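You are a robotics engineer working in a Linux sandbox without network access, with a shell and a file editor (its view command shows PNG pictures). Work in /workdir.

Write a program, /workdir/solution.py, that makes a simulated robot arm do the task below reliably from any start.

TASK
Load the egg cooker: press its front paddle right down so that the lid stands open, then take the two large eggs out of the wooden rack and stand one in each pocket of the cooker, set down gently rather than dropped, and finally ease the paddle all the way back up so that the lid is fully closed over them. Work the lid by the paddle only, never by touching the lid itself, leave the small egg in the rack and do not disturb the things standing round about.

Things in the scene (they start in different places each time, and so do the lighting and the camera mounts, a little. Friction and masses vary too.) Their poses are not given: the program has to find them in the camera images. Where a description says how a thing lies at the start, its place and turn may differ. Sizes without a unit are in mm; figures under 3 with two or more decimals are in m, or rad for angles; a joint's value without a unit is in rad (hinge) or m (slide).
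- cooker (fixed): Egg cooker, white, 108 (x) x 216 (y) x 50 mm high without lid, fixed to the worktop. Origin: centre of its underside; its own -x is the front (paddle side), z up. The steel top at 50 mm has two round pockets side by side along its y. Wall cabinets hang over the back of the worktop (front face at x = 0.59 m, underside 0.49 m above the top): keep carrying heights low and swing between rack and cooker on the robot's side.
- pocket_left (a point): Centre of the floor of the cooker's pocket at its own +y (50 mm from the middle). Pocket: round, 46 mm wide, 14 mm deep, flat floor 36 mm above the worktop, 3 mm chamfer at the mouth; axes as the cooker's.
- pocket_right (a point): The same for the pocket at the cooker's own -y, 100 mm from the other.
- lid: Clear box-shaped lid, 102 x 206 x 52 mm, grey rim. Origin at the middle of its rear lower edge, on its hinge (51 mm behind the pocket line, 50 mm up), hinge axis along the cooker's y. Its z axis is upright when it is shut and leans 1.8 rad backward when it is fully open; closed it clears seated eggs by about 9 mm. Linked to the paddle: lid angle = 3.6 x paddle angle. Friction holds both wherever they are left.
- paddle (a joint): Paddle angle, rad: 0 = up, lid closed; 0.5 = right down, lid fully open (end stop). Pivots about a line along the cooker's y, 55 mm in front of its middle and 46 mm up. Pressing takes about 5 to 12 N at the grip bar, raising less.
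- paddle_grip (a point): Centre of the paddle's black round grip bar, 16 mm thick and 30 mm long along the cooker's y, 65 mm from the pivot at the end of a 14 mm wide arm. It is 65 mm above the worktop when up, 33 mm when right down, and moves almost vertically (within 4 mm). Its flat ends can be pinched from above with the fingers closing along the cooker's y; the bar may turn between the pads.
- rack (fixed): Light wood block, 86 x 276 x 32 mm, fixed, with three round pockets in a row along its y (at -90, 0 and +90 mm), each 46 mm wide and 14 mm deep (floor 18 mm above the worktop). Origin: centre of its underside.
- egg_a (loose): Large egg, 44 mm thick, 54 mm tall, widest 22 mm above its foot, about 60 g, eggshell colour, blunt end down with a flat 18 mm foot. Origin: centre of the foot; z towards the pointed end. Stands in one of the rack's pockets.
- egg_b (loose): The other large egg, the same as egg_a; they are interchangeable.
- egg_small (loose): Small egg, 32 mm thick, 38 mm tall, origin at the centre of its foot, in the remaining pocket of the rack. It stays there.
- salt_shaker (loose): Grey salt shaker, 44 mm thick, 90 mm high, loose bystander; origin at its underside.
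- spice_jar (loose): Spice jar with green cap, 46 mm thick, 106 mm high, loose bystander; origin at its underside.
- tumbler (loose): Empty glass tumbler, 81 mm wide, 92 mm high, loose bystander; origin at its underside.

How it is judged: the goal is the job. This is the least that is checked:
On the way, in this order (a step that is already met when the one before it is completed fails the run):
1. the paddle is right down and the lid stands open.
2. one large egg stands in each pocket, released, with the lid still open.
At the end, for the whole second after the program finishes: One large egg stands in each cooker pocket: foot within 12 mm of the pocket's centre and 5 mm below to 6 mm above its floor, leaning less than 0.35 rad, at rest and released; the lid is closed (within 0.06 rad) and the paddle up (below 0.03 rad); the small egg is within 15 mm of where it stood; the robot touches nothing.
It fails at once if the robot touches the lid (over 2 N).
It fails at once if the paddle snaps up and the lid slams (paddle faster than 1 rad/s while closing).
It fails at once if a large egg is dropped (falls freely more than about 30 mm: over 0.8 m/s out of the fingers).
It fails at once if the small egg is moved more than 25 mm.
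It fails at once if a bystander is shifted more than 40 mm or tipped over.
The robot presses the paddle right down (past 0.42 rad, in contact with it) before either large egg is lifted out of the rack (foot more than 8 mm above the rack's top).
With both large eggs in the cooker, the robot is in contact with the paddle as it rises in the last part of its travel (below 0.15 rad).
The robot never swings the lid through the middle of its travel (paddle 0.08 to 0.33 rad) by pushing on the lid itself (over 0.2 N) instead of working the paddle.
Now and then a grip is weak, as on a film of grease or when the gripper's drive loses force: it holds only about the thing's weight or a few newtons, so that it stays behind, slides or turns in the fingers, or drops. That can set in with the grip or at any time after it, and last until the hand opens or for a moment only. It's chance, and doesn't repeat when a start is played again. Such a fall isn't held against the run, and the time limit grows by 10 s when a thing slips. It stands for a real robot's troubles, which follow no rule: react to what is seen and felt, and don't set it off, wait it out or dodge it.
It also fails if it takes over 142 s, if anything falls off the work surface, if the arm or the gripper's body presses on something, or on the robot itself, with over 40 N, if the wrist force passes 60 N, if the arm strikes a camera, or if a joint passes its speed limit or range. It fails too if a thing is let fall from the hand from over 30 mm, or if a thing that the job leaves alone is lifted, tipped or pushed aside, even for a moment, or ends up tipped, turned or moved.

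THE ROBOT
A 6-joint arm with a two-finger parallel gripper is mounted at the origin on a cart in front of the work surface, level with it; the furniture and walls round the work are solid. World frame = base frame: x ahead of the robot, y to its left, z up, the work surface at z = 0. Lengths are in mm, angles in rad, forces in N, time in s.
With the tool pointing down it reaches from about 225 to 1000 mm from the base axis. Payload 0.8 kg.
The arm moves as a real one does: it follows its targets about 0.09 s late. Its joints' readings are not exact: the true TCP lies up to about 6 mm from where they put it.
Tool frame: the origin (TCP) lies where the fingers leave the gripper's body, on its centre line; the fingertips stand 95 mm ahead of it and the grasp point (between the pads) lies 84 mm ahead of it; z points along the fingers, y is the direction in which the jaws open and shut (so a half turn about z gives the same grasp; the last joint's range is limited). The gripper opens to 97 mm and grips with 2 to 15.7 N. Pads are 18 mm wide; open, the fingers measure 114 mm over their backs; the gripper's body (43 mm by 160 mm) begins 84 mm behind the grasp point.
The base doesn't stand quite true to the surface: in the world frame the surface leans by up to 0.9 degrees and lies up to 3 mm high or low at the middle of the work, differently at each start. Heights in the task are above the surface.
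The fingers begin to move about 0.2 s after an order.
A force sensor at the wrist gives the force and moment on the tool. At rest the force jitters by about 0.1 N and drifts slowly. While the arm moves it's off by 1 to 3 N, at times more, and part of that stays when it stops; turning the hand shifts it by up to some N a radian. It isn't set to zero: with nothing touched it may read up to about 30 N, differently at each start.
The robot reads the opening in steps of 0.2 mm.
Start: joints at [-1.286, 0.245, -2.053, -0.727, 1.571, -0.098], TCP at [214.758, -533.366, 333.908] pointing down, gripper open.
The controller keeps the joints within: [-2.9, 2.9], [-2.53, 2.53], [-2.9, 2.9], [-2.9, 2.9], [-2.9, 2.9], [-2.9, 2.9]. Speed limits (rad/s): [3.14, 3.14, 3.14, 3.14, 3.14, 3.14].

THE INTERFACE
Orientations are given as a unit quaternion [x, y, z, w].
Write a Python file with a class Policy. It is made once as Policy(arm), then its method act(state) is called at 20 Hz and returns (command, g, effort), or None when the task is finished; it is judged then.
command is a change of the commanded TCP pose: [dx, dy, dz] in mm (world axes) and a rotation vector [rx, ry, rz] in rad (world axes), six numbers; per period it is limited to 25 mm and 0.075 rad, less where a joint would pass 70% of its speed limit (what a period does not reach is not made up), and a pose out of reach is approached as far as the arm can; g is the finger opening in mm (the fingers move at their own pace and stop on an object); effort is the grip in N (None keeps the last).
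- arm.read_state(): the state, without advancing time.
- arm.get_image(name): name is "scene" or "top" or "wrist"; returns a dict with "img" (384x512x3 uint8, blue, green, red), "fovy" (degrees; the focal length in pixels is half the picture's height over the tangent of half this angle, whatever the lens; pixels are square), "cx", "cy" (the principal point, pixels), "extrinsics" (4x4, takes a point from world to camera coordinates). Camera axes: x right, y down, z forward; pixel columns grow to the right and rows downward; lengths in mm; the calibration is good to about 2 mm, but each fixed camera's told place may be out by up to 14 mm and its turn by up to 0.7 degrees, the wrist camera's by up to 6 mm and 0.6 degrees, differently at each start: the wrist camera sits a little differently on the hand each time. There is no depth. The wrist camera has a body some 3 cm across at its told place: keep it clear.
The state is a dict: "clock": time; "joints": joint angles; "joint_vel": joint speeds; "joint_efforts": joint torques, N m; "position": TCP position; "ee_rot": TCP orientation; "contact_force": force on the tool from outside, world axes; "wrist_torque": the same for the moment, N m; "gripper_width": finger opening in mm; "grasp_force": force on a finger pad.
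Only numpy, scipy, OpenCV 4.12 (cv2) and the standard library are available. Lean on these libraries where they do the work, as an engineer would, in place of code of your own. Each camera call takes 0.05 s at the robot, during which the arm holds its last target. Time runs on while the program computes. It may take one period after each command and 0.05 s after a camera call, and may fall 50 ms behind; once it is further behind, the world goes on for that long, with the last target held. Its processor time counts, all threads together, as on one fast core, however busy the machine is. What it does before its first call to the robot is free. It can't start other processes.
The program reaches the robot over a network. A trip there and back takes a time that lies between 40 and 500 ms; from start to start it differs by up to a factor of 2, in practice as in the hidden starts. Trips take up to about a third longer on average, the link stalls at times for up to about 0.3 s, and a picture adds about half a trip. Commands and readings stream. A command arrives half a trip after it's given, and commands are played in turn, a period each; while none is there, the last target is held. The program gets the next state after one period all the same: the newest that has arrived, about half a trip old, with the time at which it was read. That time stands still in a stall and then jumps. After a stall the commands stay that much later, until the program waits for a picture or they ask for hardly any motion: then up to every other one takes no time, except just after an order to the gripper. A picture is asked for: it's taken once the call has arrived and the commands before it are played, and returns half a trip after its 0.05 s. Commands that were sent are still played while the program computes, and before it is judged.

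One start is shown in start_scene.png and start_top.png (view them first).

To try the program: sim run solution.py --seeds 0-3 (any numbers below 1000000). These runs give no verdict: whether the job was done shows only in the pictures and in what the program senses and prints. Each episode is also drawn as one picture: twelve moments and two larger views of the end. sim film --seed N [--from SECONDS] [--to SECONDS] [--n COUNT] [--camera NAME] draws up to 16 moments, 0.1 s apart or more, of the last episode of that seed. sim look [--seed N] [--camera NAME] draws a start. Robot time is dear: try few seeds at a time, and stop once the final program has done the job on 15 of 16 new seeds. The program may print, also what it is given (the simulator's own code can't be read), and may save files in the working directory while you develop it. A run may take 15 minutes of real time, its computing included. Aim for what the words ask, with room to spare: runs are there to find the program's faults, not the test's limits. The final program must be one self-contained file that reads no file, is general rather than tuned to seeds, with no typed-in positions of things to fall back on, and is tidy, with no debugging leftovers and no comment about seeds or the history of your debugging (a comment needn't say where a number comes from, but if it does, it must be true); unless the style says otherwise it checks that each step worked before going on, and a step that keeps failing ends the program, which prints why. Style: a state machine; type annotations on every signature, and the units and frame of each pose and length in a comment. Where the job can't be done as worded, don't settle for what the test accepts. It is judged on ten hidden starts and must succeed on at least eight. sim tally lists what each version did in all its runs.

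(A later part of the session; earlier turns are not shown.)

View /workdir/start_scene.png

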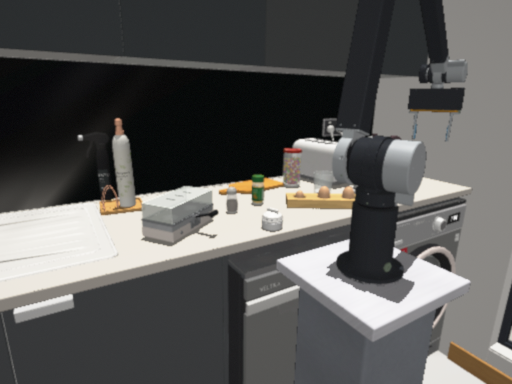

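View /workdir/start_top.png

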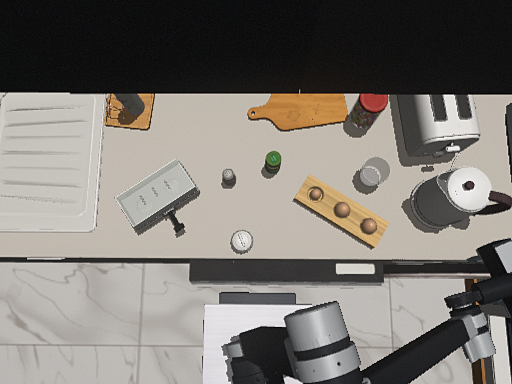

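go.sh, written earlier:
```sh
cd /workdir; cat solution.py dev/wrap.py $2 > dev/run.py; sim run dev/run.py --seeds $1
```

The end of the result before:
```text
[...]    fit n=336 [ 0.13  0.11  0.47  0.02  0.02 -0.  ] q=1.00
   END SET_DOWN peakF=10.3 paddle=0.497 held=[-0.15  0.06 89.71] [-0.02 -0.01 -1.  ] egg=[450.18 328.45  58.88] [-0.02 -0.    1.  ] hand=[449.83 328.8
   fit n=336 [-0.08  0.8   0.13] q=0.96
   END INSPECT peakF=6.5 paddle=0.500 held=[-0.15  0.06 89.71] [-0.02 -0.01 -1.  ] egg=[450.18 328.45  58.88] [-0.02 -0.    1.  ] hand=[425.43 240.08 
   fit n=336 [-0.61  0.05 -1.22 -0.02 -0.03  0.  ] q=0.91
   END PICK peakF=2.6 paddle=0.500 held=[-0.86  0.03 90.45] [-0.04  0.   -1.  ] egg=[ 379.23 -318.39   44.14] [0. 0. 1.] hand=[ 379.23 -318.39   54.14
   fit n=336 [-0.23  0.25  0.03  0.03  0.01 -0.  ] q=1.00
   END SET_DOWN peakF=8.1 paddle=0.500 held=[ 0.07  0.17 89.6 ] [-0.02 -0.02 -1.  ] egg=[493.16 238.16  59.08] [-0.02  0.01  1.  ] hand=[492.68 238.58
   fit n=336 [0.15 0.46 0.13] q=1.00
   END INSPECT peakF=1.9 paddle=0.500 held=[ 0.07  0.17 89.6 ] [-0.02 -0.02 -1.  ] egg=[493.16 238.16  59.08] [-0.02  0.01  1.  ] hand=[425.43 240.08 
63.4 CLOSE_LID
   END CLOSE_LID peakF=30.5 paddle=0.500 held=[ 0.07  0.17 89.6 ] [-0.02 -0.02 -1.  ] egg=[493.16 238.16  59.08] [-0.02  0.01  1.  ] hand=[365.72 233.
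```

```bash
cd /workdir; python3 dev/tr.py 467.53 65.6 72.5 6; cat > dev/drop.py <<'E'

_Q=Policy
class Policy(_Q):
    n=0
    def hook(s,r):
        if s.cur=='CARRY' or s.n: s.n+=1
        k={'431.59':32,'460.23':6,'451.16':58,'467.53':46,'474.53':20}.get(f'{s.A.pics["0"][0]["extrinsics"][1,3]:.2f}',int(s.A.pics["0"][0]["extrinsics"][1,3]*100)%62+2)
        if s.n==k: print('TEST DROP',k,s.robot.hand)
        return (r[0],50,r[2]) if k<=s.n<k+4 else r
E
sh dev/go.sh 1-3 dev/drop.py
```

```text
65.65 CLOSE_LID cmd 28.5 z 30.1 dxy [-0.2 -0.5] F [0. 0. 0.] g 0.0 w 52.0 gf 0.0
65.95 CLOSE_LID cmd 28.5 z 28.9 dxy [-0.1 -0.5] F [-0.3  0.2  1. ] g 0.0 w 40.7 gf 0.0
66.19 CLOSE_LID cmd 28.5 z 28.9 dxy [-0.2 -0.4] F [-1.   1.7  0.6] g 0.0 w 30.0 gf 14.0
66.54 CLOSE_LID cmd 30.8 z 28.9 dxy [ 0.2 -0.2] F [-0.9  1.8  0.8] g 0.0 w 30.0 gf 14.0
66.85 CLOSE_LID cmd 34.2 z 28.9 dxy [ 0.7 -0.1] F [-1.   1.8  0.6] g 0.0 w 30.0 gf 14.0
67.12 CLOSE_LID cmd 37.7 z 31.3 dxy [ 0.6 -0.2] F [ 1.2  2.6 -7.8] g 0.0 w 30.0 gf 14.0
67.44 CLOSE_LID cmd 41.2 z 36.1 dxy [-0.  -0.5] F [ 0.3  2.1 -7.8] g 0.0 w 30.0 gf 14.0
67.75 CLOSE_LID cmd 44.7 z 39.8 dxy [-0.3 -0.7] F [-0.7  1.5 -6.9] g 0.0 w 30.0 gf 14.0
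68.03 CLOSE_LID cmd 48.1 z 43.0 dxy [-0.6 -0.9] F [-1.4  1.9 -6.9] g 0.0 w 30.0 gf 14.0
68.33 CLOSE_LID cmd 51.6 z 46.6 dxy [-0.9 -1.1] F [ 0.1  3.3 -5.7] g 0.0 w 30.0 gf 14.0
68.64 CLOSE_LID cmd 55.0 z 50.4 dxy [-1.4 -1.5] F [ 3.5  5.2 -5.6] g 0.0 w 30.0 gf 14.0
68.95 CLOSE_LID cmd 58.4 z 53.9 dxy [-1.8 -1.8] F [ 2.8  4.7 -5.6] g 0.0 w 30.0 gf 14.0
69.25 CLOSE_LID cmd 60.6 z 57.1 dxy [-1.9 -1.9] F [ 2.6  4.5 -5.6] g 0.0 w 30.0 gf 14.0
69.55 CLOSE_LID cmd 60.6 z 60.2 dxy [-1.2 -1.5] F [ 1.5  3.4 -5. ] g 0.0 w 30.0 gf 14.0
69.84 CLOSE_LID cmd 60.9 z 61.1 dxy [-1.  -1.2] F [-1.7  0.4 -1.4] g 0.0 w 30.0 gf 14.0
70.15 CLOSE_LID cmd 61.5 z 61.0 dxy [-1.  -1.2] F [-5.3 -2.2  1.5] g 0.0 w 30.0 gf 14.0
70.41 CLOSE_LID cmd 62.1 z 61.1 dxy [-0.9 -1.2] F [-4.  -1.8 -1.3] g 0.0 w 30.0 gf 14.0
70.75 CLOSE_LID cmd 62.7 z 61.8 dxy [-0.7 -1.1] F [-4.8 -2.1 -2. ] g 0.0 w 30.0 gf 14.0
71.03 CLOSE_LID cmd 63.3 z 62.2 dxy [-0.6 -1. ] F [-5.3 -2.3 -1.9] g 0.0 w 30.0 gf 14.0
71.27 CLOSE_LID cmd 63.9 z 62.8 dxy [-0.5 -1. ] F [-4.4 -1.9 -4.4] g 0.0 w 30.0 gf 14.0
71.64 CLOSE_LID cmd 64.2 z 63.0 dxy [-0.3 -0.9] F [ -1.1  -1.1 -16.3] g 64.0 w 30.0 gf 14.0
71.93 CLOSE_LID cmd 64.2 z 63.4 dxy [-0.3 -0.8] F [  2.4  -0.2 -27.3] g 64.0 w 30.0 gf 14.0
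72.24 CLOSE_LID cmd 64.2 z 66.0 dxy [1.8 0.3] F [-0.6 -0.3  0.4] g 64.0 w 33.1 gf 0.0
seed 1: ran (30.9 s, 0.51 s of it while the program computed)
  peaks (forces smoothed over 0.04 s; joint_speed as a share of its limit): {'wrist_N': 14.32, 'joint_speed': 0.27}
  printed:
     18.3 s  neither the lid nor the grip bar is seen clearly
     19.5 s  neither the lid nor the grip bar is seen clearly
     20.8 s  neither the lid nor the grip bar is seen clearly
     22.0 s  neither the lid nor the grip bar is seen clearly
     23.3 s  neither the lid nor the grip bar is seen clearly
     24.4 s  neither the lid nor the grip bar is seen clearly
     25.6 s  neither the lid nor the grip bar is seen clearly
     26.8 s  neither the lid nor the grip bar is seen clearly
     28.1 s  neither the lid nor the grip bar is seen clearly
     29.3 s  neither the lid nor the grip bar is seen clearly
     29.3 s  giving up in INSPECT: too many attempts
    id 431.59
seed 2: ran (85.19 s, 0.82 s of it while the program computed)
  peaks (forces smoothed over 0.04 s; joint_speed as a share of its limit): {'wrist_N': 24.69, 'joint_speed': 0.37}
  printed:
    TEST DROP 6 [492.33 -63.93  85.22  -0.34   0.     0.  ]
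     31.5 s  the egg slipped out of the fingers
     83.6 s  done: both eggs stand in the cooker and the lid is shut
    id 460.23
seed 3: ran (63.98 s, 0.46 s of it while the program computed)
  peaks (forces smoothed over 0.04 s; joint_speed as a share of its limit): {'wrist_N': 14.17, 'joint_speed': 0.29}
  printed:
    TEST DROP 58 [444.55 296.19 142.     0.58   0.     0.  ]
     31.7 s  the egg slipped out of the fingers
     33.3 s  no large egg where one was expected
     59.1 s  the missing egg is nowhere to be seen
     60.3 s  the missing egg is nowhere to be seen
     61.5 s  the missing egg is nowhere to be seen
     62.5 s  the missing egg is nowhere to be seen
     62.5 s  giving up in SEARCH: too many attempts
    id 451.16
seed 1 drawn, picture: /workdir/pics/film_15_1.png
seed 2 drawn, picture: /workdir/pics/film_15_2.png
seed 3 drawn, picture: /workdir/pics/film_15_3.png
3 run
```

```bash
cd /workdir; sed -n 1,48p data/431.59.txt | cut -c1-120; python3 dev/show.py data/431.59.pkl 3 4; sim film --seed 3 --from 31 --to 37 --n 16 --camera scene
```

View /workdir/dev/m.png

```text
0.0 SURVEY
   pic 0 top 0.4
   fit n=8 [ 3.19 -2.03 -0.02  0.   -0.    0.  ] q=1.00
   END SURVEY peakF=3.5 paddle=0.000 held=[0. 0. 0.] [0. 0. 1.] egg=[0. 0. 0.] [0. 0. 1.] hand=[ 358.92 -228.86  164.96 
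2.4 MEASURE_RACK
   pic 1 wrist 3.9
   fit n=8 [-2.73 -3.82 -0.62] q=0.99
   pic 2 wrist 4.9
   fit n=8 [ 15.68 -15.2    0.76  -0.     0.01  -0.  ] q=1.00
   fit n=336 [0.22 0.18 0.14] q=1.00
   fit n=336 [ 0.04  0.28 -0.14] q=1.00
   fit n=336 [0.11 0.03 0.14] q=1.00
   END MEASURE_RACK peakF=2.5 paddle=0.000 held=[0. 0. 0.] [0. 0. 1.] egg=[0. 0. 0.] [0. 0. 1.] hand=[ 358.92 -228.86  1
4.9 MEASURE_COOKER
   pic 3 wrist 8.0
   fit n=8 [-2.49 -3.64 -0.11  0.01 -0.    0.02] q=0.62
   END MEASURE_COOKER peakF=3.8 paddle=0.000 held=[0. 0. 0.] [0. 0. 1.] egg=[0. 0. 0.] [0. 0. 1.] hand=[414.57 248.08 21
8.0 OPEN_LID
   END OPEN_LID peakF=14.0 paddle=0.000 held=[0. 0. 0.] [0. 0. 1.] egg=[0. 0. 0.] [0. 0. 1.] hand=[359.22 217.2  142.   
16.6 INSPECT
   pic 4 wrist 18.3
   fit n=8 [-0.01  1.53] q=0.34
   fit n=8 [0.03 4.  ] q=0.21
   fit n=8 [-0.05 -2.81] q=0.22
   fit n=48 [-0.03  4.  ] q=0.18
   fit n=48 [0.17 3.95] q=0.18
   END INSPECT peakF=2.4 paddle=0.000 held=[0. 0. 0.] [0. 0. 1.] egg=[0. 0. 0.] [0. 0. 1.] hand=[417.26 240.31 211.3    
18.3 INSPECT
   pic 5 wrist 19.5
   fit n=8 [-0.02  0.78] q=0.24
   fit n=8 [0.03 4.  ] q=0.21
   fit n=8 [-0.05  4.  ] q=0.21
   fit n=48 [-0.02  0.32] q=0.25
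   fit n=48 [0.17 4.  ] q=0.18
   END INSPECT peakF=0.7 paddle=0.000 held=[0. 0. 0.] [0. 0. 1.] egg=[0. 0. 0.] [0. 0. 1.] hand=[417.26 240.31 211.3    
19.5 INSPECT
   pic 6 wrist 20.8
   fit n=8 [-0.01  1.63] q=0.40
   fit n=8 [0.03 4.  ] q=0.21
   fit n=8 [-0.05 -0.11] q=0.22
   fit n=48 [-0.03  1.39] q=0.21
   fit n=48 [ 0.17 -3.83] q=0.29
   END INSPECT peakF=0.2 paddle=0.000 held=[0. 0. 0.] [0. 0. 1.] egg=[0. 0. 0.] [0. 0. 1.] hand=[417.26 240.31 211.3    
20.8 INSPECT
   pic 7 wrist 22.0
   fit n=8 [-0.01  1.71] q=0.28
   fit n=8 [0.03 4.  ] q=0.23
   fit n=8 [-0.05 -1.61] q=0.22
picture: /workdir/pics/part_0_3.png
```

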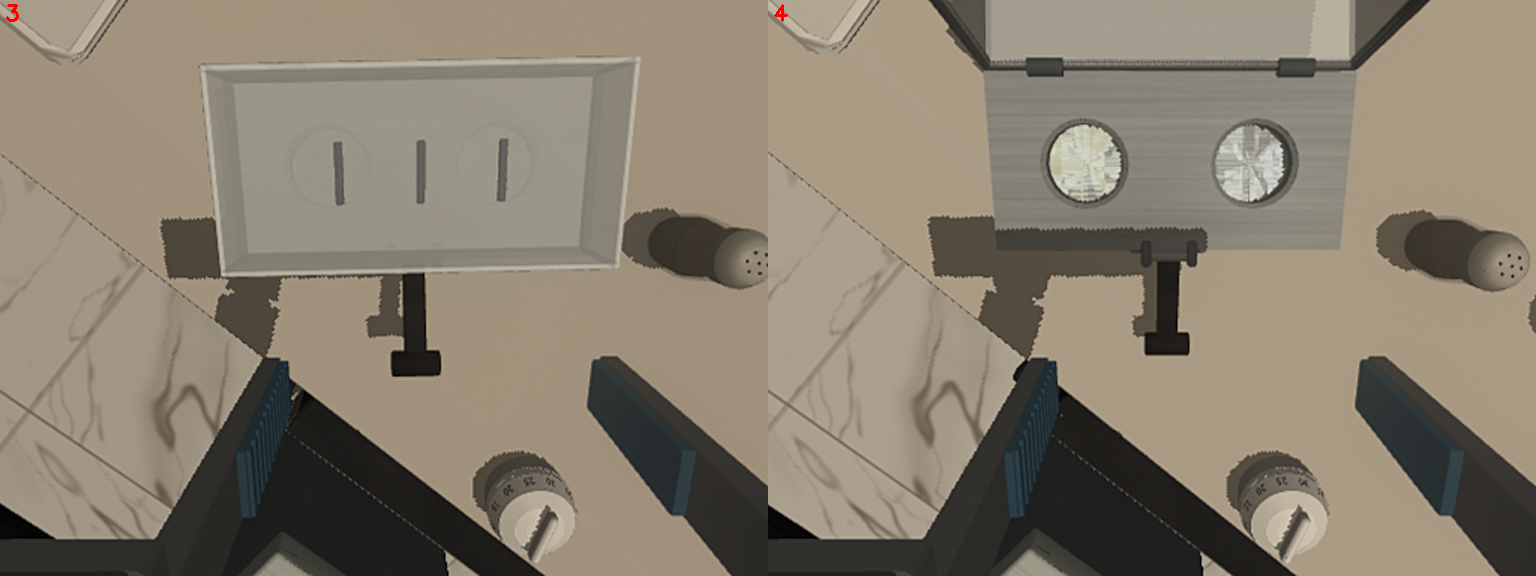

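```bash
cd /workdir; cat > dev/t5.py <<'E'
import sys,pickle,time,glob,types
import numpy as np
src=open('solution.py').read()
old=src[src.index('loss="cauchy"'):src.index('        params = result.x')]
for name,new in [('cur',old),('a','loss="cauchy",f_scale=reach/4,x_scale=spread,max_nfev=30)\n'),('b','loss="soft_l1" if reach>6 else "cauchy",f_scale=reach/4,x_scale=spread,max_nfev=30,ftol=1e-5)\n'),('c','loss="cauchy",f_scale=reach/2-.5,x_scale=spread,max_nfev=30,ftol=1e-5)\n')][:int(sys.argv[1])]:
    S=types.ModuleType('S'); sys.modules['S']=S; exec(src.replace(old,new),S.__dict__); rng=np.random.default_rng(0); t=time.time()
    for f in sorted(glob.glob('data/4*.pkl')):
        p,l=pickle.load(open(f,'rb')); V=lambda k:S.View(p[k][0],p[k][0]['extrinsics']); top=V('0'); v=V('3'); r=V('2')
        c,k=S.find_cooker(top),S.find_rack(top); Q=[]
        for i in range(25):
            D=S.frame([*rng.uniform(-8,8,2),0],[0,0,rng.uniform(-.05,.05)])
            Q.append([S.fit_pose([(v,-v.yellow.clip(-.1,.2))],S.LID,c@D,(15,15,6,.01,.01,.08),eval(sys.argv[2]))[1],S.fit_pose([(r,r.yellow.clip(.1,.5))],S.RACK,k@D,(20,20,6,.01,.01,.05),eval(sys.argv[2]))[1]])
        print(name,f,(np.array(Q)>.8).mean(0),np.median(Q,0).round(2))
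    print(time.time()-t)
E
python3 dev/t5.py 3 25,12,5,2;python3 dev/t5.py 4 50,30,12,5,2
```

View /workdir/pics/part_0_3.png

```text
cur data/431.59.pkl [0.64 1.  ] [0.99 1.  ]
cur data/451.16.pkl [1. 1.] [0.98 1.  ]
cur data/460.23.pkl [0.48 1.  ] [0.31 1.  ]
cur data/467.53.pkl [1. 1.] [1. 1.]
cur data/474.53.pkl [0.76 1.  ] [0.92 1.  ]
8.535322427749634
a data/431.59.pkl [0.64 1.  ] [0.99 1.  ]
a data/451.16.pkl [1. 1.] [0.98 1.  ]
a data/460.23.pkl [0.48 1.  ] [0.32 1.  ]
a data/467.53.pkl [1. 1.] [1. 1.]
a data/474.53.pkl [0.76 1.  ] [0.92 1.  ]
8.418505191802979
b data/431.59.pkl [0.64 1.  ] [0.99 1.  ]
b data/451.16.pkl [1. 1.] [0.98 1.  ]
b data/460.23.pkl [0.48 1.  ] [0.48 1.  ]
b data/467.53.pkl [1.   0.92] [1. 1.]
b data/474.53.pkl [0.76 1.  ] [0.92 1.  ]
8.850440263748169
cur data/431.59.pkl [1. 1.] [0.99 1.  ]
cur data/451.16.pkl [1. 1.] [0.98 1.  ]
cur data/460.23.pkl [1. 1.] [0.92 1.  ]
cur data/467.53.pkl [1. 1.] [1. 1.]
cur data/474.53.pkl [1. 1.] [0.92 1.  ]
11.150902509689331
a data/431.59.pkl [1. 1.] [0.99 1.  ]
a data/451.16.pkl [1. 1.] [0.98 1.  ]
a data/460.23.pkl [1. 1.] [0.92 1.  ]
a data/467.53.pkl [1. 1.] [1. 1.]
a data/474.53.pkl [1. 1.] [0.92 1.  ]
12.011708974838257
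b data/431.59.pkl [1. 1.] [0.99 1.  ]
b data/451.16.pkl [1. 1.] [0.98 1.  ]
b data/460.23.pkl [1. 1.] [0.92 1.  ]
b data/467.53.pkl [1. 1.] [1. 1.]
b data/474.53.pkl [1. 1.] [0.92 1.  ]
11.406328916549683
c data/431.59.pkl [1. 1.] [0.99 1.  ]
c data/451.16.pkl [1. 1.] [0.98 1.  ]
c data/460.23.pkl [1. 1.] [0.92 1.  ]
c data/467.53.pkl [1. 1.] [1. 1.]
c data/474.53.pkl [1. 1.] [0.92 1.  ]
11.926237106323242
```

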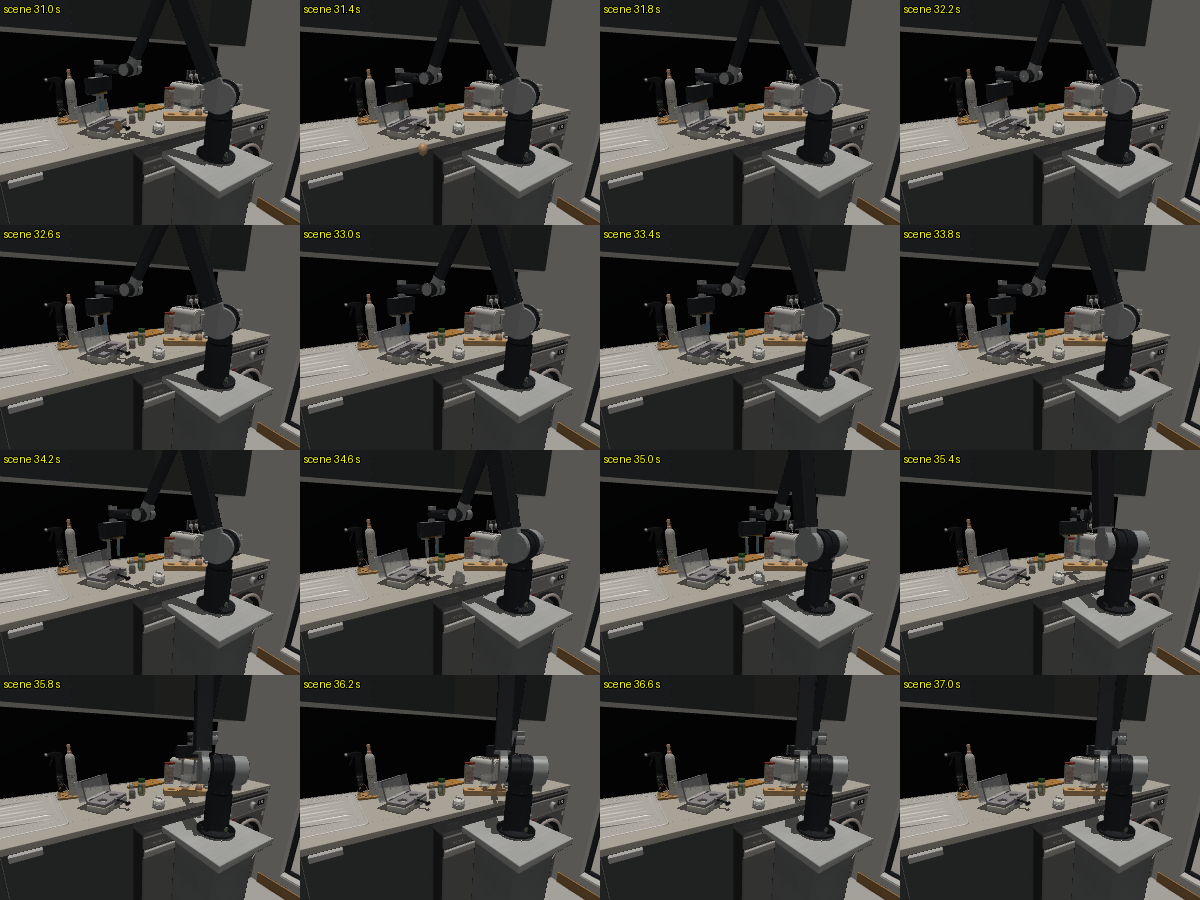

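```bash
cd /workdir/dev; python3 - <<'E'
from ed import edit
edit(('''(35, 15, 5, 2))
        if quality < 0.6:''','''(50, 30, 12, 5, 2))
        if quality < 0.8:'''),
('''        self.top_error += self.rack[:3, 3] - rack[:3, 3]
''','''        error = self.rack[:3, 3] - rack[:3, 3]
        self.top_error += error
        self.cooker[:3, 3] -= error
'''),
('''(25, 12, 5, 2))
        if quality < 0.6:''','''(50, 30, 12, 5, 2))
        if quality < 0.75:'''),("quality >= 0.6 and","quality >= 0.75 and"))
E
sh go.sh 0-1 dev/drop.py; sh go.sh 4 dev/drop.py
```

```text
seed 0: ran (87.28 s, 0.84 s of it while the program computed)
  peaks (forces smoothed over 0.04 s; joint_speed as a share of its limit): {'wrist_N': 24.64, 'joint_speed': 0.31}
  printed:
    TEST DROP 20 [435.96 -45.15 142.    -0.31   0.     0.  ]
     30.3 s  the egg slipped out of the fingers
     85.8 s  done: both eggs stand in the cooker and the lid is shut
    id 474.53
seed 1: ran (115.34 s, 2.92 s of it while the program computed)
  peaks (forces smoothed over 0.04 s; joint_speed as a share of its limit): {'wrist_N': 17.89, 'joint_speed': 0.7}
  printed:
    TEST DROP 32 [397.55 -41.04 142.    -0.12   0.     0.  ]
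     30.2 s  the egg slipped out of the fingers
     52.4 s  the egg does not stand properly in its pocket
     63.3 s  the grip on the egg did not hold
     72.4 s  the grip on the egg did not hold
     81.4 s  the grip on the egg did not hold
     90.6 s  the grip on the egg did not hold
     99.8 s  the grip on the egg did not hold
    109.0 s  the grip on the egg did not hold
    113.5 s  giving up in PICK: too many attempts
    id 431.59
seed 0 drawn, picture: /workdir/pics/film_17_0.png
seed 1 drawn, picture: /workdir/pics/film_17_1.png
2 run
seed 4: stopped at 70.18 s: the arm or the gripper's body pressed on something with over 40 N (arm forearm on timer_c1) (70.18 s, 1.32 s of it while the program computed)
  peaks (forces smoothed over 0.04 s; joint_speed as a share of its limit): {'wrist_N': 15.19, 'joint_speed': 0.65}
  printed:
    TEST DROP 46 [372.7   73.13 142.     0.02   0.     0.  ]
     30.7 s  the egg slipped out of the fingers
     33.8 s  the egg is hidden or still rolling
seed 4 drawn, picture: /workdir/pics/film_18_4.png
1 run
```

```bash
cd /workdir; sed -n '/LOST_EGG/,$p' data/431.59.txt | head -100; python3 dev/show.py data/431.59.pkl 8 9 10 11 12 14 15 16; sim film --seed 1 --from 36 --to 64 --n 16 --camera scene
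```

View /workdir/dev/m.png

View /workdir/pics/film_18_4.png

```text
30.2 LOST_EGG
   END LOST_EGG peakF=0.0 paddle=0.500 held=[-0.44 -0.06 89.84] [ 0.   -0.01 -1.  ] egg=[ 454.01 -175.68   40.64] [0. 0. 1.] hand=[392.43 213.13 142.     0.49   0.     0.  ]
30.2 FIND_EGG
   pic 7 wrist 32.0
   END FIND_EGG peakF=2.8 paddle=0.500 held=[-0.44 -0.06 89.84] [ 0.   -0.01 -1.  ] egg=[ 454.01 -175.68   40.64] [0. 0. 1.] hand=[362.27  74.64 142.     0.2    0.     0.  ]
32.0 FIND_EGG
   pic 8 wrist 33.5
   pic 9 wrist 35.2
   fit n=336 [ 2.23  1.12 12.96  0.3  -0.02 -0.  ] q=0.46
   fit n=336 [ 0.76 -4.88 -7.47 -0.   -0.53 -0.  ] q=0.63
   fit n=336 [-2.41 -0.74  2.36 -0.62  0.03 -0.  ] q=0.38
   fit n=336 [ 2.75  1.34 -7.46 -0.6   0.5   0.  ] q=0.99
   fit n=336 [-2.42  1.47 -4.2   0.16  0.7   0.  ] q=0.77
   fit n=336 [-2.51  1.26 -2.56  0.7   0.46  0.  ] q=0.54
   fit n=336 [-6.02 -1.11 -9.91  0.3  -0.12  0.  ] q=0.53
   fit n=336 [ 2.32 -7.91 -4.48 -0.3  -0.51  0.  ] q=0.61
   fit n=336 [ 3.43 -5.92 -1.15  0.1   1.2  -0.  ] q=0.57
   fit n=336 [ 6.79  3.67 -2.97 -0.18 -0.18 -0.  ] q=0.99
   fit n=336 [-1.78  4.32 -1.41 -0.39  0.71  0.  ] q=0.90
   fit n=336 [-0.33  0.24 -2.59  0.93  0.98 -0.  ] q=0.33
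   fit n=336 [-3.3  -1.65 -2.03  0.29 -0.28 -0.  ] q=0.58
   END FIND_EGG peakF=3.5 paddle=0.500 held=[-0.44 -0.06 89.84] [ 0.   -0.01 -1.  ] egg=[428.84  32.69  21.03] [0.72 0.7  0.02] hand=[372.67 -50.77 157.     0.07   0.     0.  ]
35.2 PICK
   pic 10 wrist 41.9
   fit n=336 [-0.5  -0.08 -0.38 -0.06  0.05  0.  ] q=0.92
   END PICK peakF=3.0 paddle=0.500 held=[ 0.36 -0.33 88.49] [ 0.87  0.17 -0.47] egg=[428.84  32.69  21.03] [0.72 0.7  0.02] hand=[428.84  32.69  31.03   0.95  -0.55   0.  ]
41.9 CARRY
   END CARRY peakF=3.2 paddle=0.500 held=[ 0.36 -0.33 88.49] [ 0.87  0.17 -0.47] egg=[428.84  32.69  21.03] [0.72 0.7  0.02] hand=[425.36 323.32  93.16   0.74   1.    -0.15]
45.0 SET_DOWN
   pic 11 wrist 45.9
   fit n=336 [ 0.02 -0.19 -0.4  -0.    0.02  0.  ] q=0.92
   pic 12 wrist 52.4
   fit n=336 [-9.35 -2.59 10.57  0.29 -0.55  0.  ] q=0.11
   END SET_DOWN peakF=7.7 paddle=0.500 held=[-0.05 -0.23 88.6 ] [ 0.88  0.18 -0.45] egg=[441.04 326.75  71.87] [0.14 0.08 0.99] hand=[425.35 323.52  62.46   0.74   1.    -0.15]
52.4 INSPECT
   pic 13 wrist 55.1
   fit n=8 [-0.01 -1.93] q=0.26
   fit n=8 [-0.09  0.  ] q=0.20
   fit n=8 [-0.02 -0.7 ] q=0.24
   fit n=48 [ 0.   -0.65] q=0.89
   fit n=48 [ 0.2 -0.6] q=0.89
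   END INSPECT peakF=3.0 paddle=0.500 held=[-0.05 -0.23 88.6 ] [ 0.88  0.18 -0.45] egg=[441.04 326.75  71.87] [0.14 0.08 0.99] hand=[429.54 230.09 211.93   0.74   0.     0.  ]
55.1 FIND_EGG
   pic 14 wrist 56.7
   pic 15 wrist 58.4
   fit n=336 [ 0.73  0.1  -6.13  0.29 -0.47  0.  ] q=0.99
   fit n=336 [ 0.03  0.07  0.03 -0.45 -0.48  0.  ] q=0.99
   fit n=336 [-1.76 -0.72 -0.79 -0.47 -0.04  0.  ] q=0.44
   fit n=336 [-4.11 -1.77 -3.1   0.04  0.2   0.  ] q=0.55
   fit n=336 [ 0.32 -0.57  0.68  0.39  0.27  0.  ] q=0.52
   fit n=336 [-0.04  0.02 -0.02  0.67  0.17 -0.  ] q=0.98
   fit n=336 [-0.03 -0.04 -0.03 -0.11  0.23 -0.  ] q=0.99
   fit n=336 [ 0.83  7.32 -1.68  0.68 -0.77 -0.  ] q=0.52
   fit n=336 [-7.27  1.7  -2.3   0.14  1.09  0.  ] q=0.52
   fit n=336 [-4.58 -2.36 -3.21 -0.49  0.81 -0.  ] q=0.68
   fit n=336 [-1.2  -8.78 -0.95  0.74  0.64  0.  ] q=0.47
   fit n=336 [ 7.44 -5.12 -1.94  0.21 -0.88 -0.  ] q=0.50
   fit n=336 [-0.19 -0.4   0.85  0.27 -0.1   0.  ] q=0.74
   END FIND_EGG peakF=2.0 paddle=0.500 held=[-0.05 -0.23 88.6 ] [ 0.88  0.18 -0.45] egg=[422.52 324.59  59.48] [-0.44 -0.27  0.85] hand=[428.98 228.38 157.     0.74   0.     0.  ]
58.4 PICK
   END PICK peakF=2.8 paddle=0.500 held=[-0.05 -0.23 88.6 ] [ 0.88  0.18 -0.45] egg=[422.52 324.59  59.48] [-0.44 -0.27  0.85] hand=[422.52 324.59  59.98   0.61   0.3    0.  ]
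64.1 FIND_EGG
   pic 16 wrist 66.1
   pic 17 wrist 67.7
   fit n=336 [-0.98 -1.15 -6.21  0.29 -0.47  0.  ] q=0.98
   fit n=336 [-0.02  0.22  0.1  -0.45 -0.46  0.  ] q=0.95
   fit n=336 [-2.29 -0.48  0.02 -0.46 -0.04 -0.  ] q=0.47
   fit n=336 [-4.09 -1.89 -3.22  0.02  0.2   0.  ] q=0.55
   fit n=336 [ 0.62 -1.17  1.74  0.46  0.23  0.  ] q=0.49
   fit n=336 [ 0.01  0.02  0.08  0.68  0.18 -0.  ] q=0.96
   fit n=336 [-0.08 -0.02 -0.07 -0.11  0.21 -0.  ] q=0.98
   fit n=336 [ 0.97  8.07 -1.81  0.67 -0.76 -0.  ] q=0.49
   fit n=336 [-7.96  2.02 -2.02  0.16  1.13  0.  ] q=0.50
   fit n=336 [-1.04 -0.77 -5.82  0.23 -0.38  0.  ] q=0.53
   fit n=336 [-1.55 -6.38 -0.99  0.76  0.66  0.  ] q=0.49
   fit n=336 [ 8.92 -5.89 -1.87  0.2  -0.94  0.  ] q=0.48
   fit n=336 [-0.04 -0.28  0.78  0.26 -0.07  0.  ] q=0.70
   END FIND_EGG peakF=2.4 paddle=0.500 held=[-0.05 -0.23 88.6 ] [ 0.88  0.18 -0.45] egg=[422.7  324.37  59.36] [-0.45 -0.27  0.85] hand=[428.75 228.74 157.     0.74   0.     0.  ]
67.7 PICK
   END PICK peakF=2.2 paddle=0.500 held=[-0.05 -0.23 88.6 ] [ 0.88  0.18 -0.45] egg=[422.7  324.37  59.36] [-0.45 -0.27  0.85] hand=[422.7  324.37  59.98   0.61   0.3    0.  ]
73.2 FIND_EGG
   pic 18 wrist 75.2
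   pic 19 wrist 76.8
   fit n=336 [-0.84 -1.04 -6.24  0.27 -0.47 -0.  ] q=0.98
   fit n=336 [ 0.1   0.35  0.19 -0.45 -0.47  0.  ] q=0.97
   fit n=336 [-0.83 -0.96 -1.57 -0.48 -0.1  -0.  ] q=0.47
   fit n=336 [-4.05 -1.62 -3.07  0.04  0.19  0.  ] q=0.56
   fit n=336 [ 0.72 -1.39  2.21  0.47  0.2   0.  ] q=0.48
   fit n=336 [ 0.    0.05  0.01  0.66  0.17 -0.  ] q=0.99
   fit n=336 [-0.07 -0.   -0.09 -0.11  0.21  0.  ] q=0.96
   fit n=336 [ 0.88  7.14 -1.75  0.72 -0.74 -0.  ] q=0.53
   fit n=336 [-7.95  2.78 -2.68  0.17  1.04  0.  ] q=0.50
   fit n=336 [-1.06 -0.67 -5.8   0.25 -0.39  0.  ] q=0.55
   fit n=336 [-1.24 -7.46 -0.86  0.76  0.64  0.  ] q=0.51
   fit n=336 [ 9.83 -6.6  -2.44  0.16 -0.92  0.  ] q=0.53
   fit n=336 [ 0.08 -0.18  0.7   0.25 -0.09  0.  ] q=0.70
   END FIND_EGG peakF=2.3 paddle=0.500 held=[-0.05 -0.23 88.6 ] [ 0.88  0.18 -0.45] egg=[422.86 324.2   59.32] [-0.44 -0.27  0.86] hand=[428.93 228.53 157.     0.74   0.     0.  ]
76.8 PICK
   END PICK peakF=2.0 paddle=0.500 held=[-0.05 -0.23 88.6 ] [ 0.88  0.18 -0.45] egg=[422.86 324.2   59.32] [-0.44 -0.27  0.86] hand=[422.86 324.2   59.97   0.61   0.3    0.  ]
82.3 FIND_EGG
picture: /workdir/pics/part_1_1.png
```

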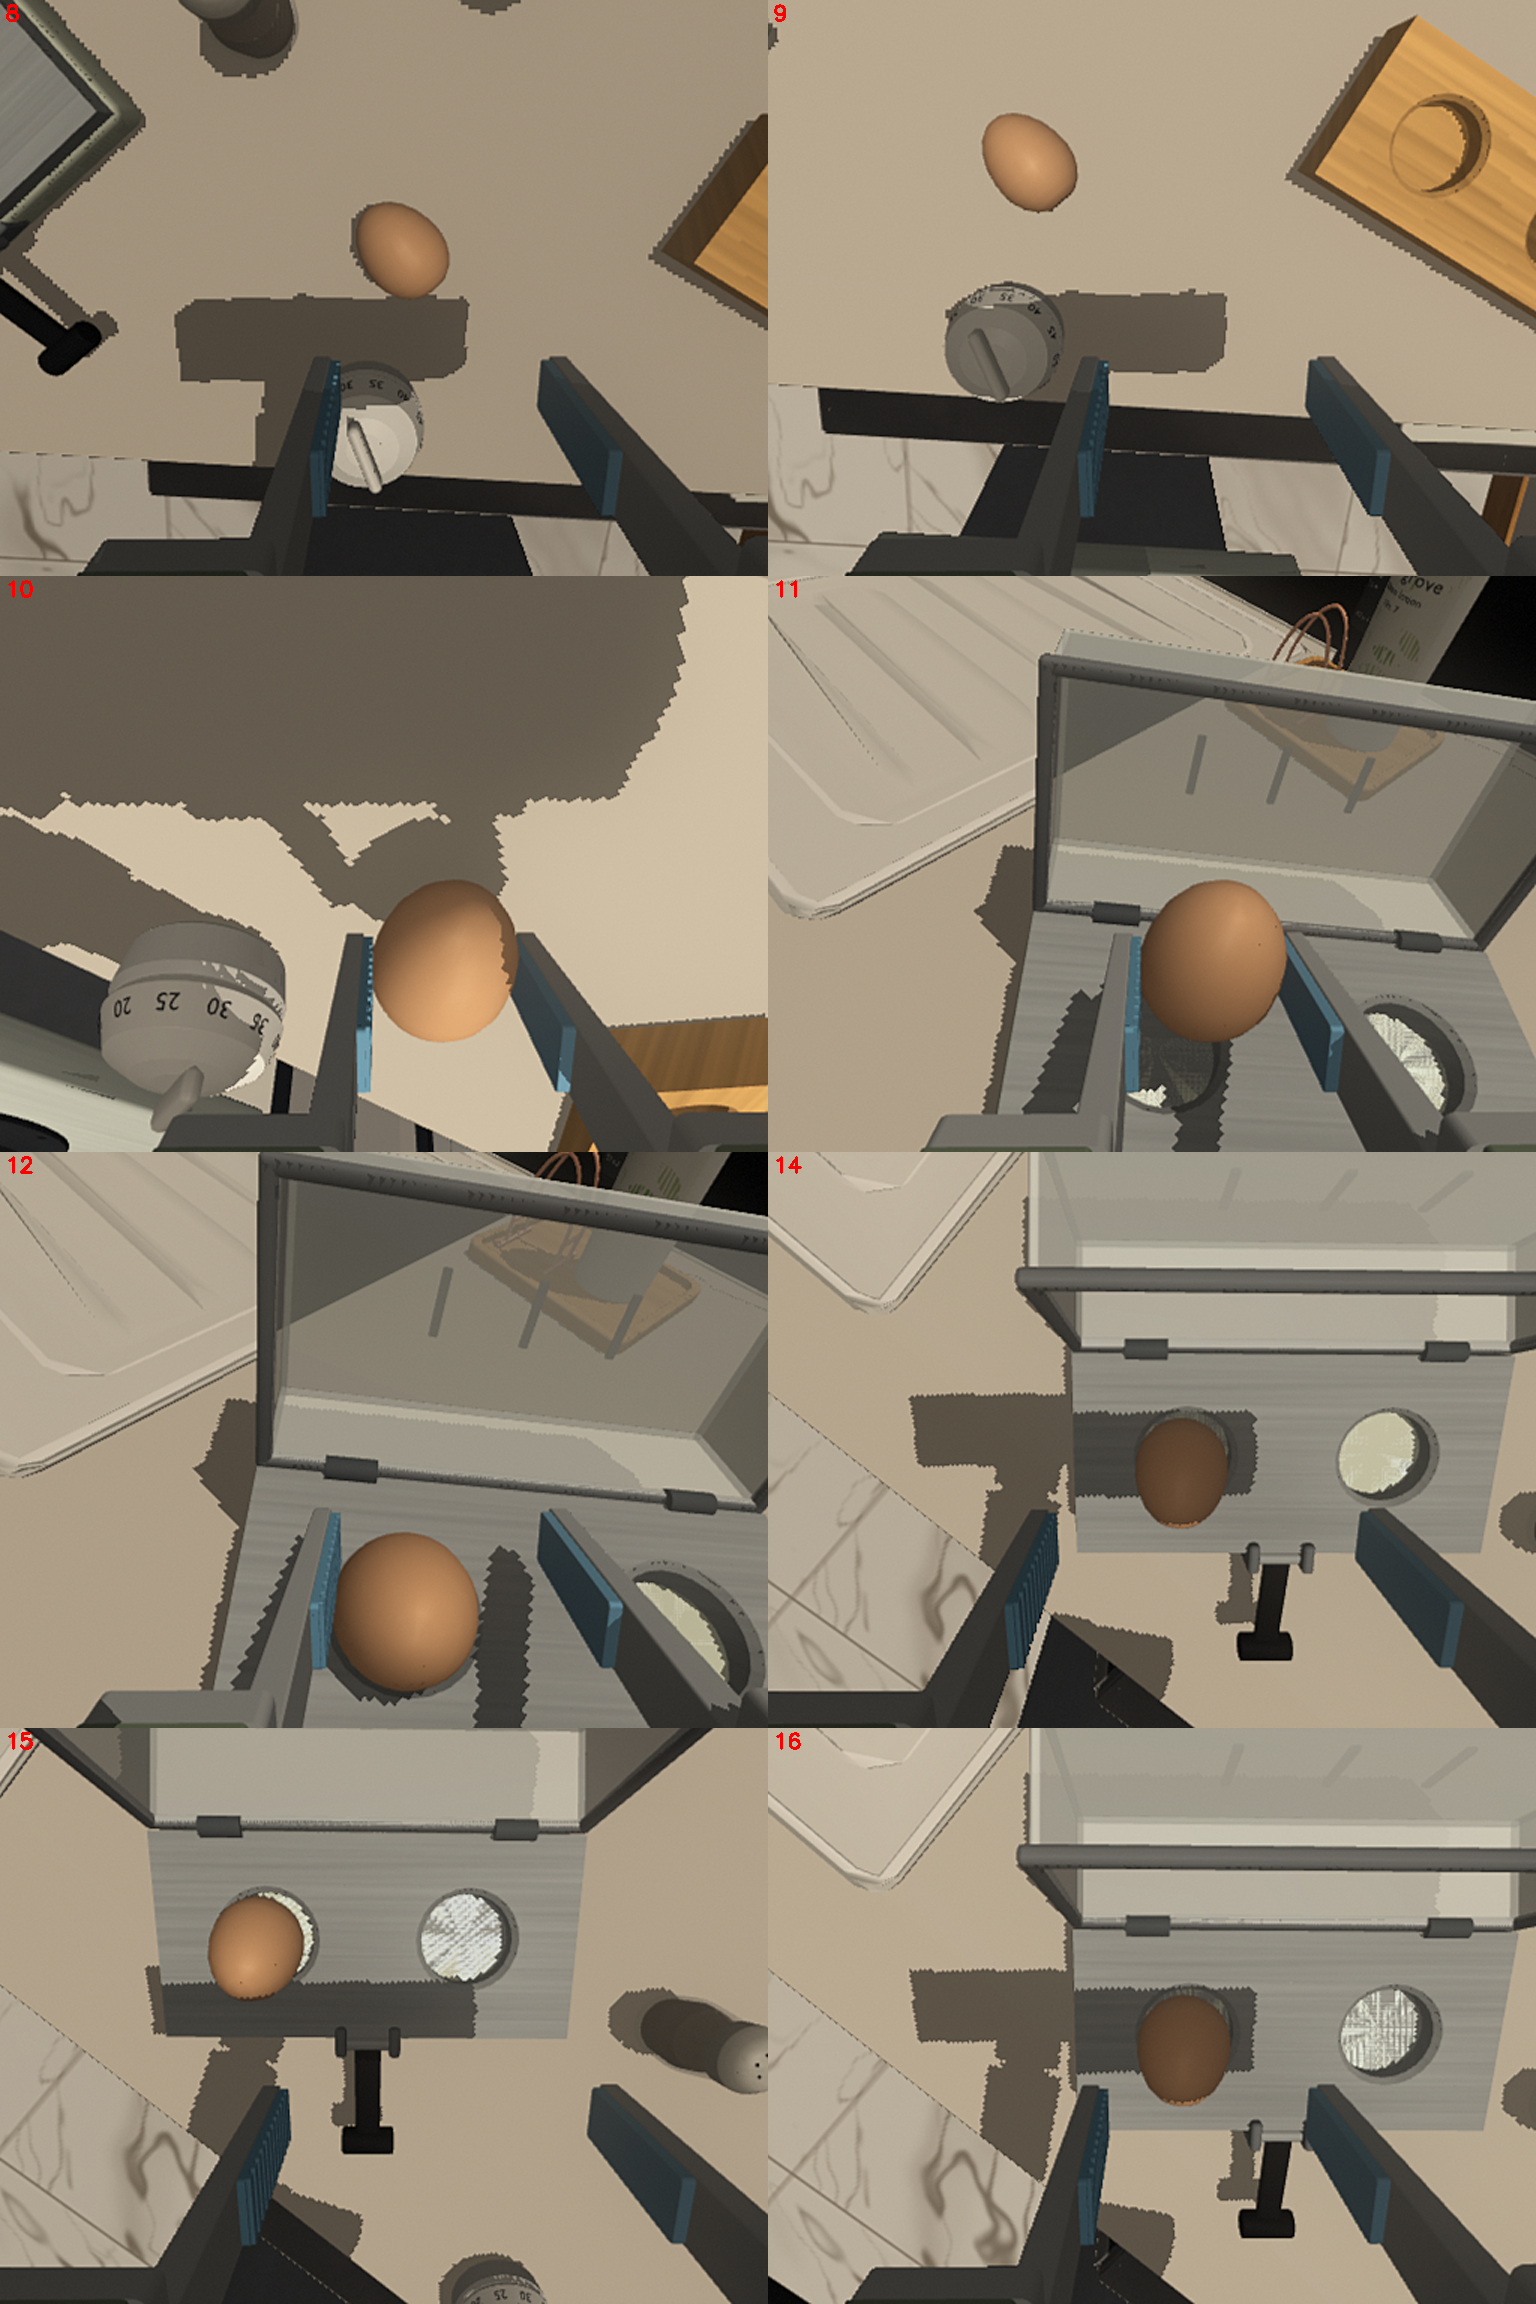

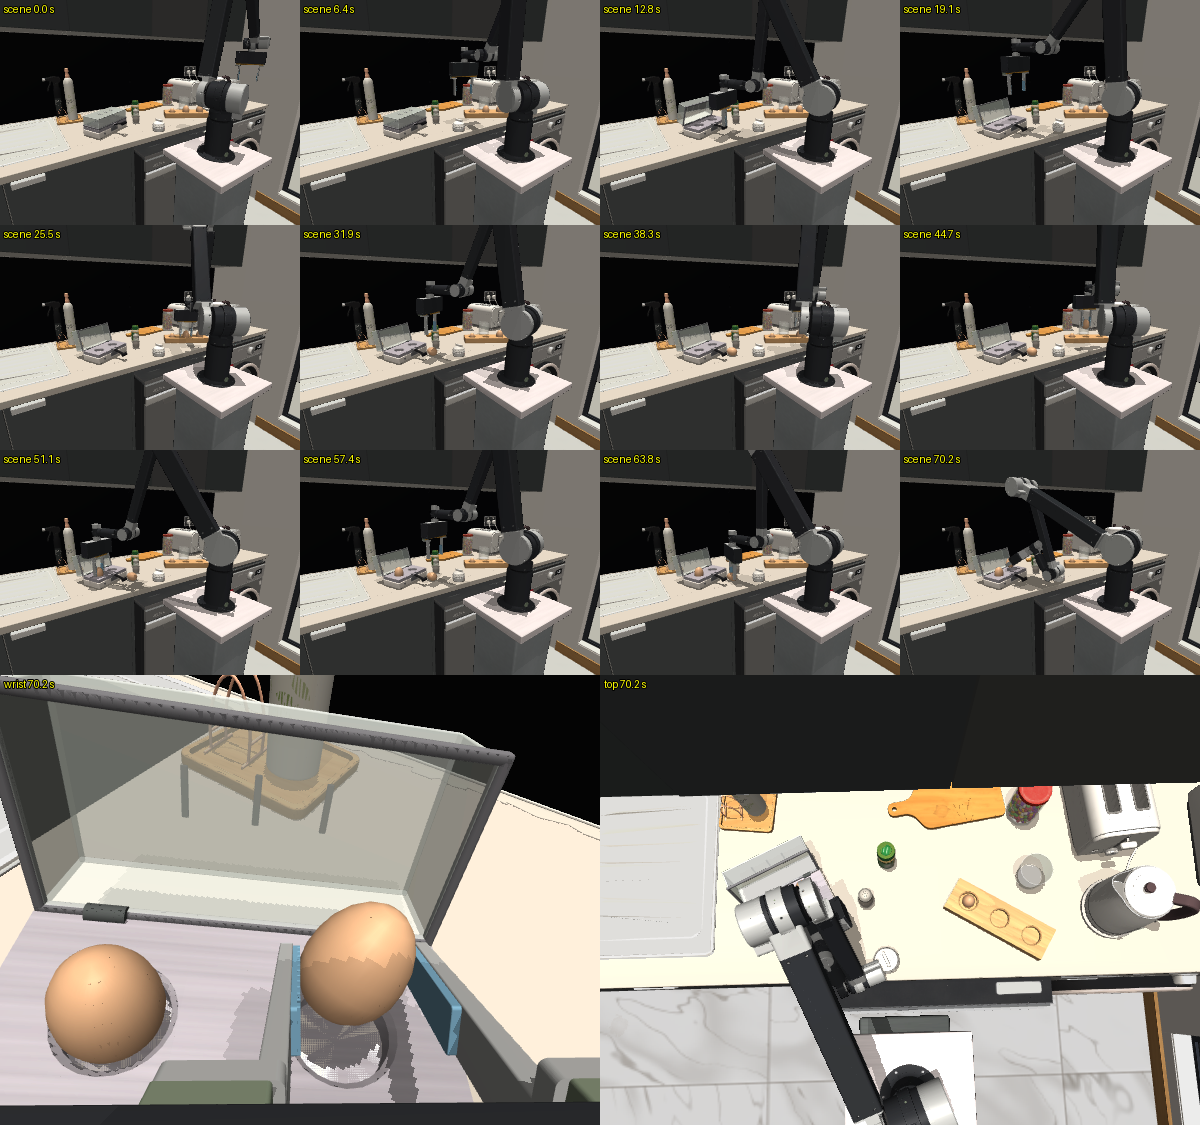

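```bash
cd /workdir/dev; python3 - <<'E'
import pickle,numpy as np
from scipy.spatial.transform import Rotation as R
p,l=pickle.load(open('../data/431.59.pkl','rb'))
q=np.array([x[0]['joints'] for x in l]);z=np.array([x[0]['position'][2] for x in l]);tz=R.from_quat([x[0]['ee_rot'] for x in l]).as_matrix()[:,2,2]
a=q[:,1];b=q[:,1]-q[:,2];c=b+q[:,3]
A=np.c_[a*0+1,np.cos(a),np.sin(a),np.cos(b),np.sin(b),np.cos(c),tz];k=np.linalg.lstsq(A,z,rcond=None)[0];print(k.round(1),np.std(A@k-z))
for t,h in((1,88),(.7,58),(.6,58)):print(t,h+(88.5+k[6])*np.cos(t)-abs(k[5])*np.sin(t))
print(q.min(0),q.max(0))
from ed import edit
edit(("(1.0, 0.15))","(0.7, 0.15))"),
("what leaves the hand clear of the cooker and its open lid.","what keeps the hand off the open lid and the forearm well above the worktop."),
("TURN_SPEED = 0.85  # rad/s, mean","TURN_SPEED, TILT_SPEED = 0.85, 0.35  # rad/s, mean speeds of yaw, and of pitch and roll"),
("np.linalg.norm(change[3:]) / TURN_SPEED)","abs(change[3]) / TURN_SPEED + np.linalg.norm(change[4:]) / TILT_SPEED)"),
('''def righting_tilt(''','''def hand_of(tool: Frame, near_yaw: float) -> Hand:
    """The hand pose for a TCP frame, with its yaw within half a turn of `near_yaw` (rad)."""
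    turn = Rotation.from_matrix(tool[:3, :3]) * Rotation.from_euler("x", np.pi)
    yaw, roll, dip = turn.as_euler("ZXY")
    return np.r_[apply(tool, (0, 0, PINCH)), np.unwrap([near_yaw, yaw])[1], -dip, roll]


def righting_tilt('''),
('''        self.state = self.arm.read_state()
        return View(shot, self.camera_fix''','''        self.state = self.arm.read_state()
        actual = hand_of(self.tool(), self.hand[3])
        if (np.abs(actual - self.hand) > (3, 3, 3, 0.02, 0.02, 0.02)).any():
            yield from self.wait(0.6)
            self.hand = hand_of(self.tool(), self.hand[3])  # the controller cut a move short
        return View(shot, self.camera_fix'''),
("hand_at(self.robot.tool(), (0, 0, PINCH))","hand_of(self.robot.tool(), 0.0)"),
("(0, -0.3, 0.3, -0.55)):","(0, 0.3, -0.3, -0.5, -0.7)):"),
('''            lift = max(0.0, floor + 1 - apply(tool_frame(hand), FINGERTIPS)[:, 2].min())
            if (pitch and lift > 3) or abs(hand[3] - bearing(centre)) > 2.6:
                continue
            held_axis = axis @ tool_frame(hand)[:3, :3]
''','''            tool = tool_frame(hand)
            lift = max(0.0, floor + 1 - apply(tool, FINGERTIPS)[:, 2].min())
            too_shallow = pitch != 0 and lift > 3
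            forearm_low = tool[:2, 2] @ centre[:2] > 0.3 * np.linalg.norm(centre[:2])
            wrist_at_limit = abs(hand[3] - bearing(centre)) > 2.6 - 0.4 * abs(pitch)
            if too_shallow or forearm_low or wrist_at_limit:
                continue
            held_axis = axis @ tool[:3, :3]
'''),
("self.leads.append(centre)","self.leads.insert(0, centre)"),
)
E
sh go.sh 1 dev/drop.py; sh go.sh 4 dev/drop.py
```

```text
[245.5 490.5   0.  408.9   0.  147.5 115.7] 9.730293028040967e-14
1 74.17609007292775
0.7 119.13410331344417
0.6 143.22878897126802
[-1.28642786  0.03327675 -2.66972259 -2.90160647  1.17631079 -0.7480436 ] [ 0.55593811  1.14303119 -2.05323441 -0.59585505  1.73522541  0.05416445]
seed 1: ran (95.44 s, 0.83 s of it while the program computed)
  peaks (forces smoothed over 0.04 s; joint_speed as a share of its limit): {'wrist_N': 22.48, 'joint_speed': 0.37}
  printed:
    TEST DROP 32 [397.61 -41.05 142.    -0.12   0.     0.  ]
     30.4 s  the egg slipped out of the fingers
     93.9 s  done: both eggs stand in the cooker and the lid is shut
    id 431.59
seed 1 drawn, picture: /workdir/pics/film_19_1.png
1 run
seed 4: ran (111.32 s, 1.21 s of it while the program computed)
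  peaks (forces smoothed over 0.04 s; joint_speed as a share of its limit): {'wrist_N': 27.99, 'joint_speed': 0.36}
  printed:
    TEST DROP 46 [372.68  73.17 142.     0.02   0.     0.  ]
     30.7 s  the egg slipped out of the fingers
     52.7 s  the egg does not stand properly in its pocket
    109.7 s  done: both eggs stand in the cooker and the lid is shut
    id 467.53
seed 4 drawn, picture: /workdir/pics/film_20_4.png
1 run
```

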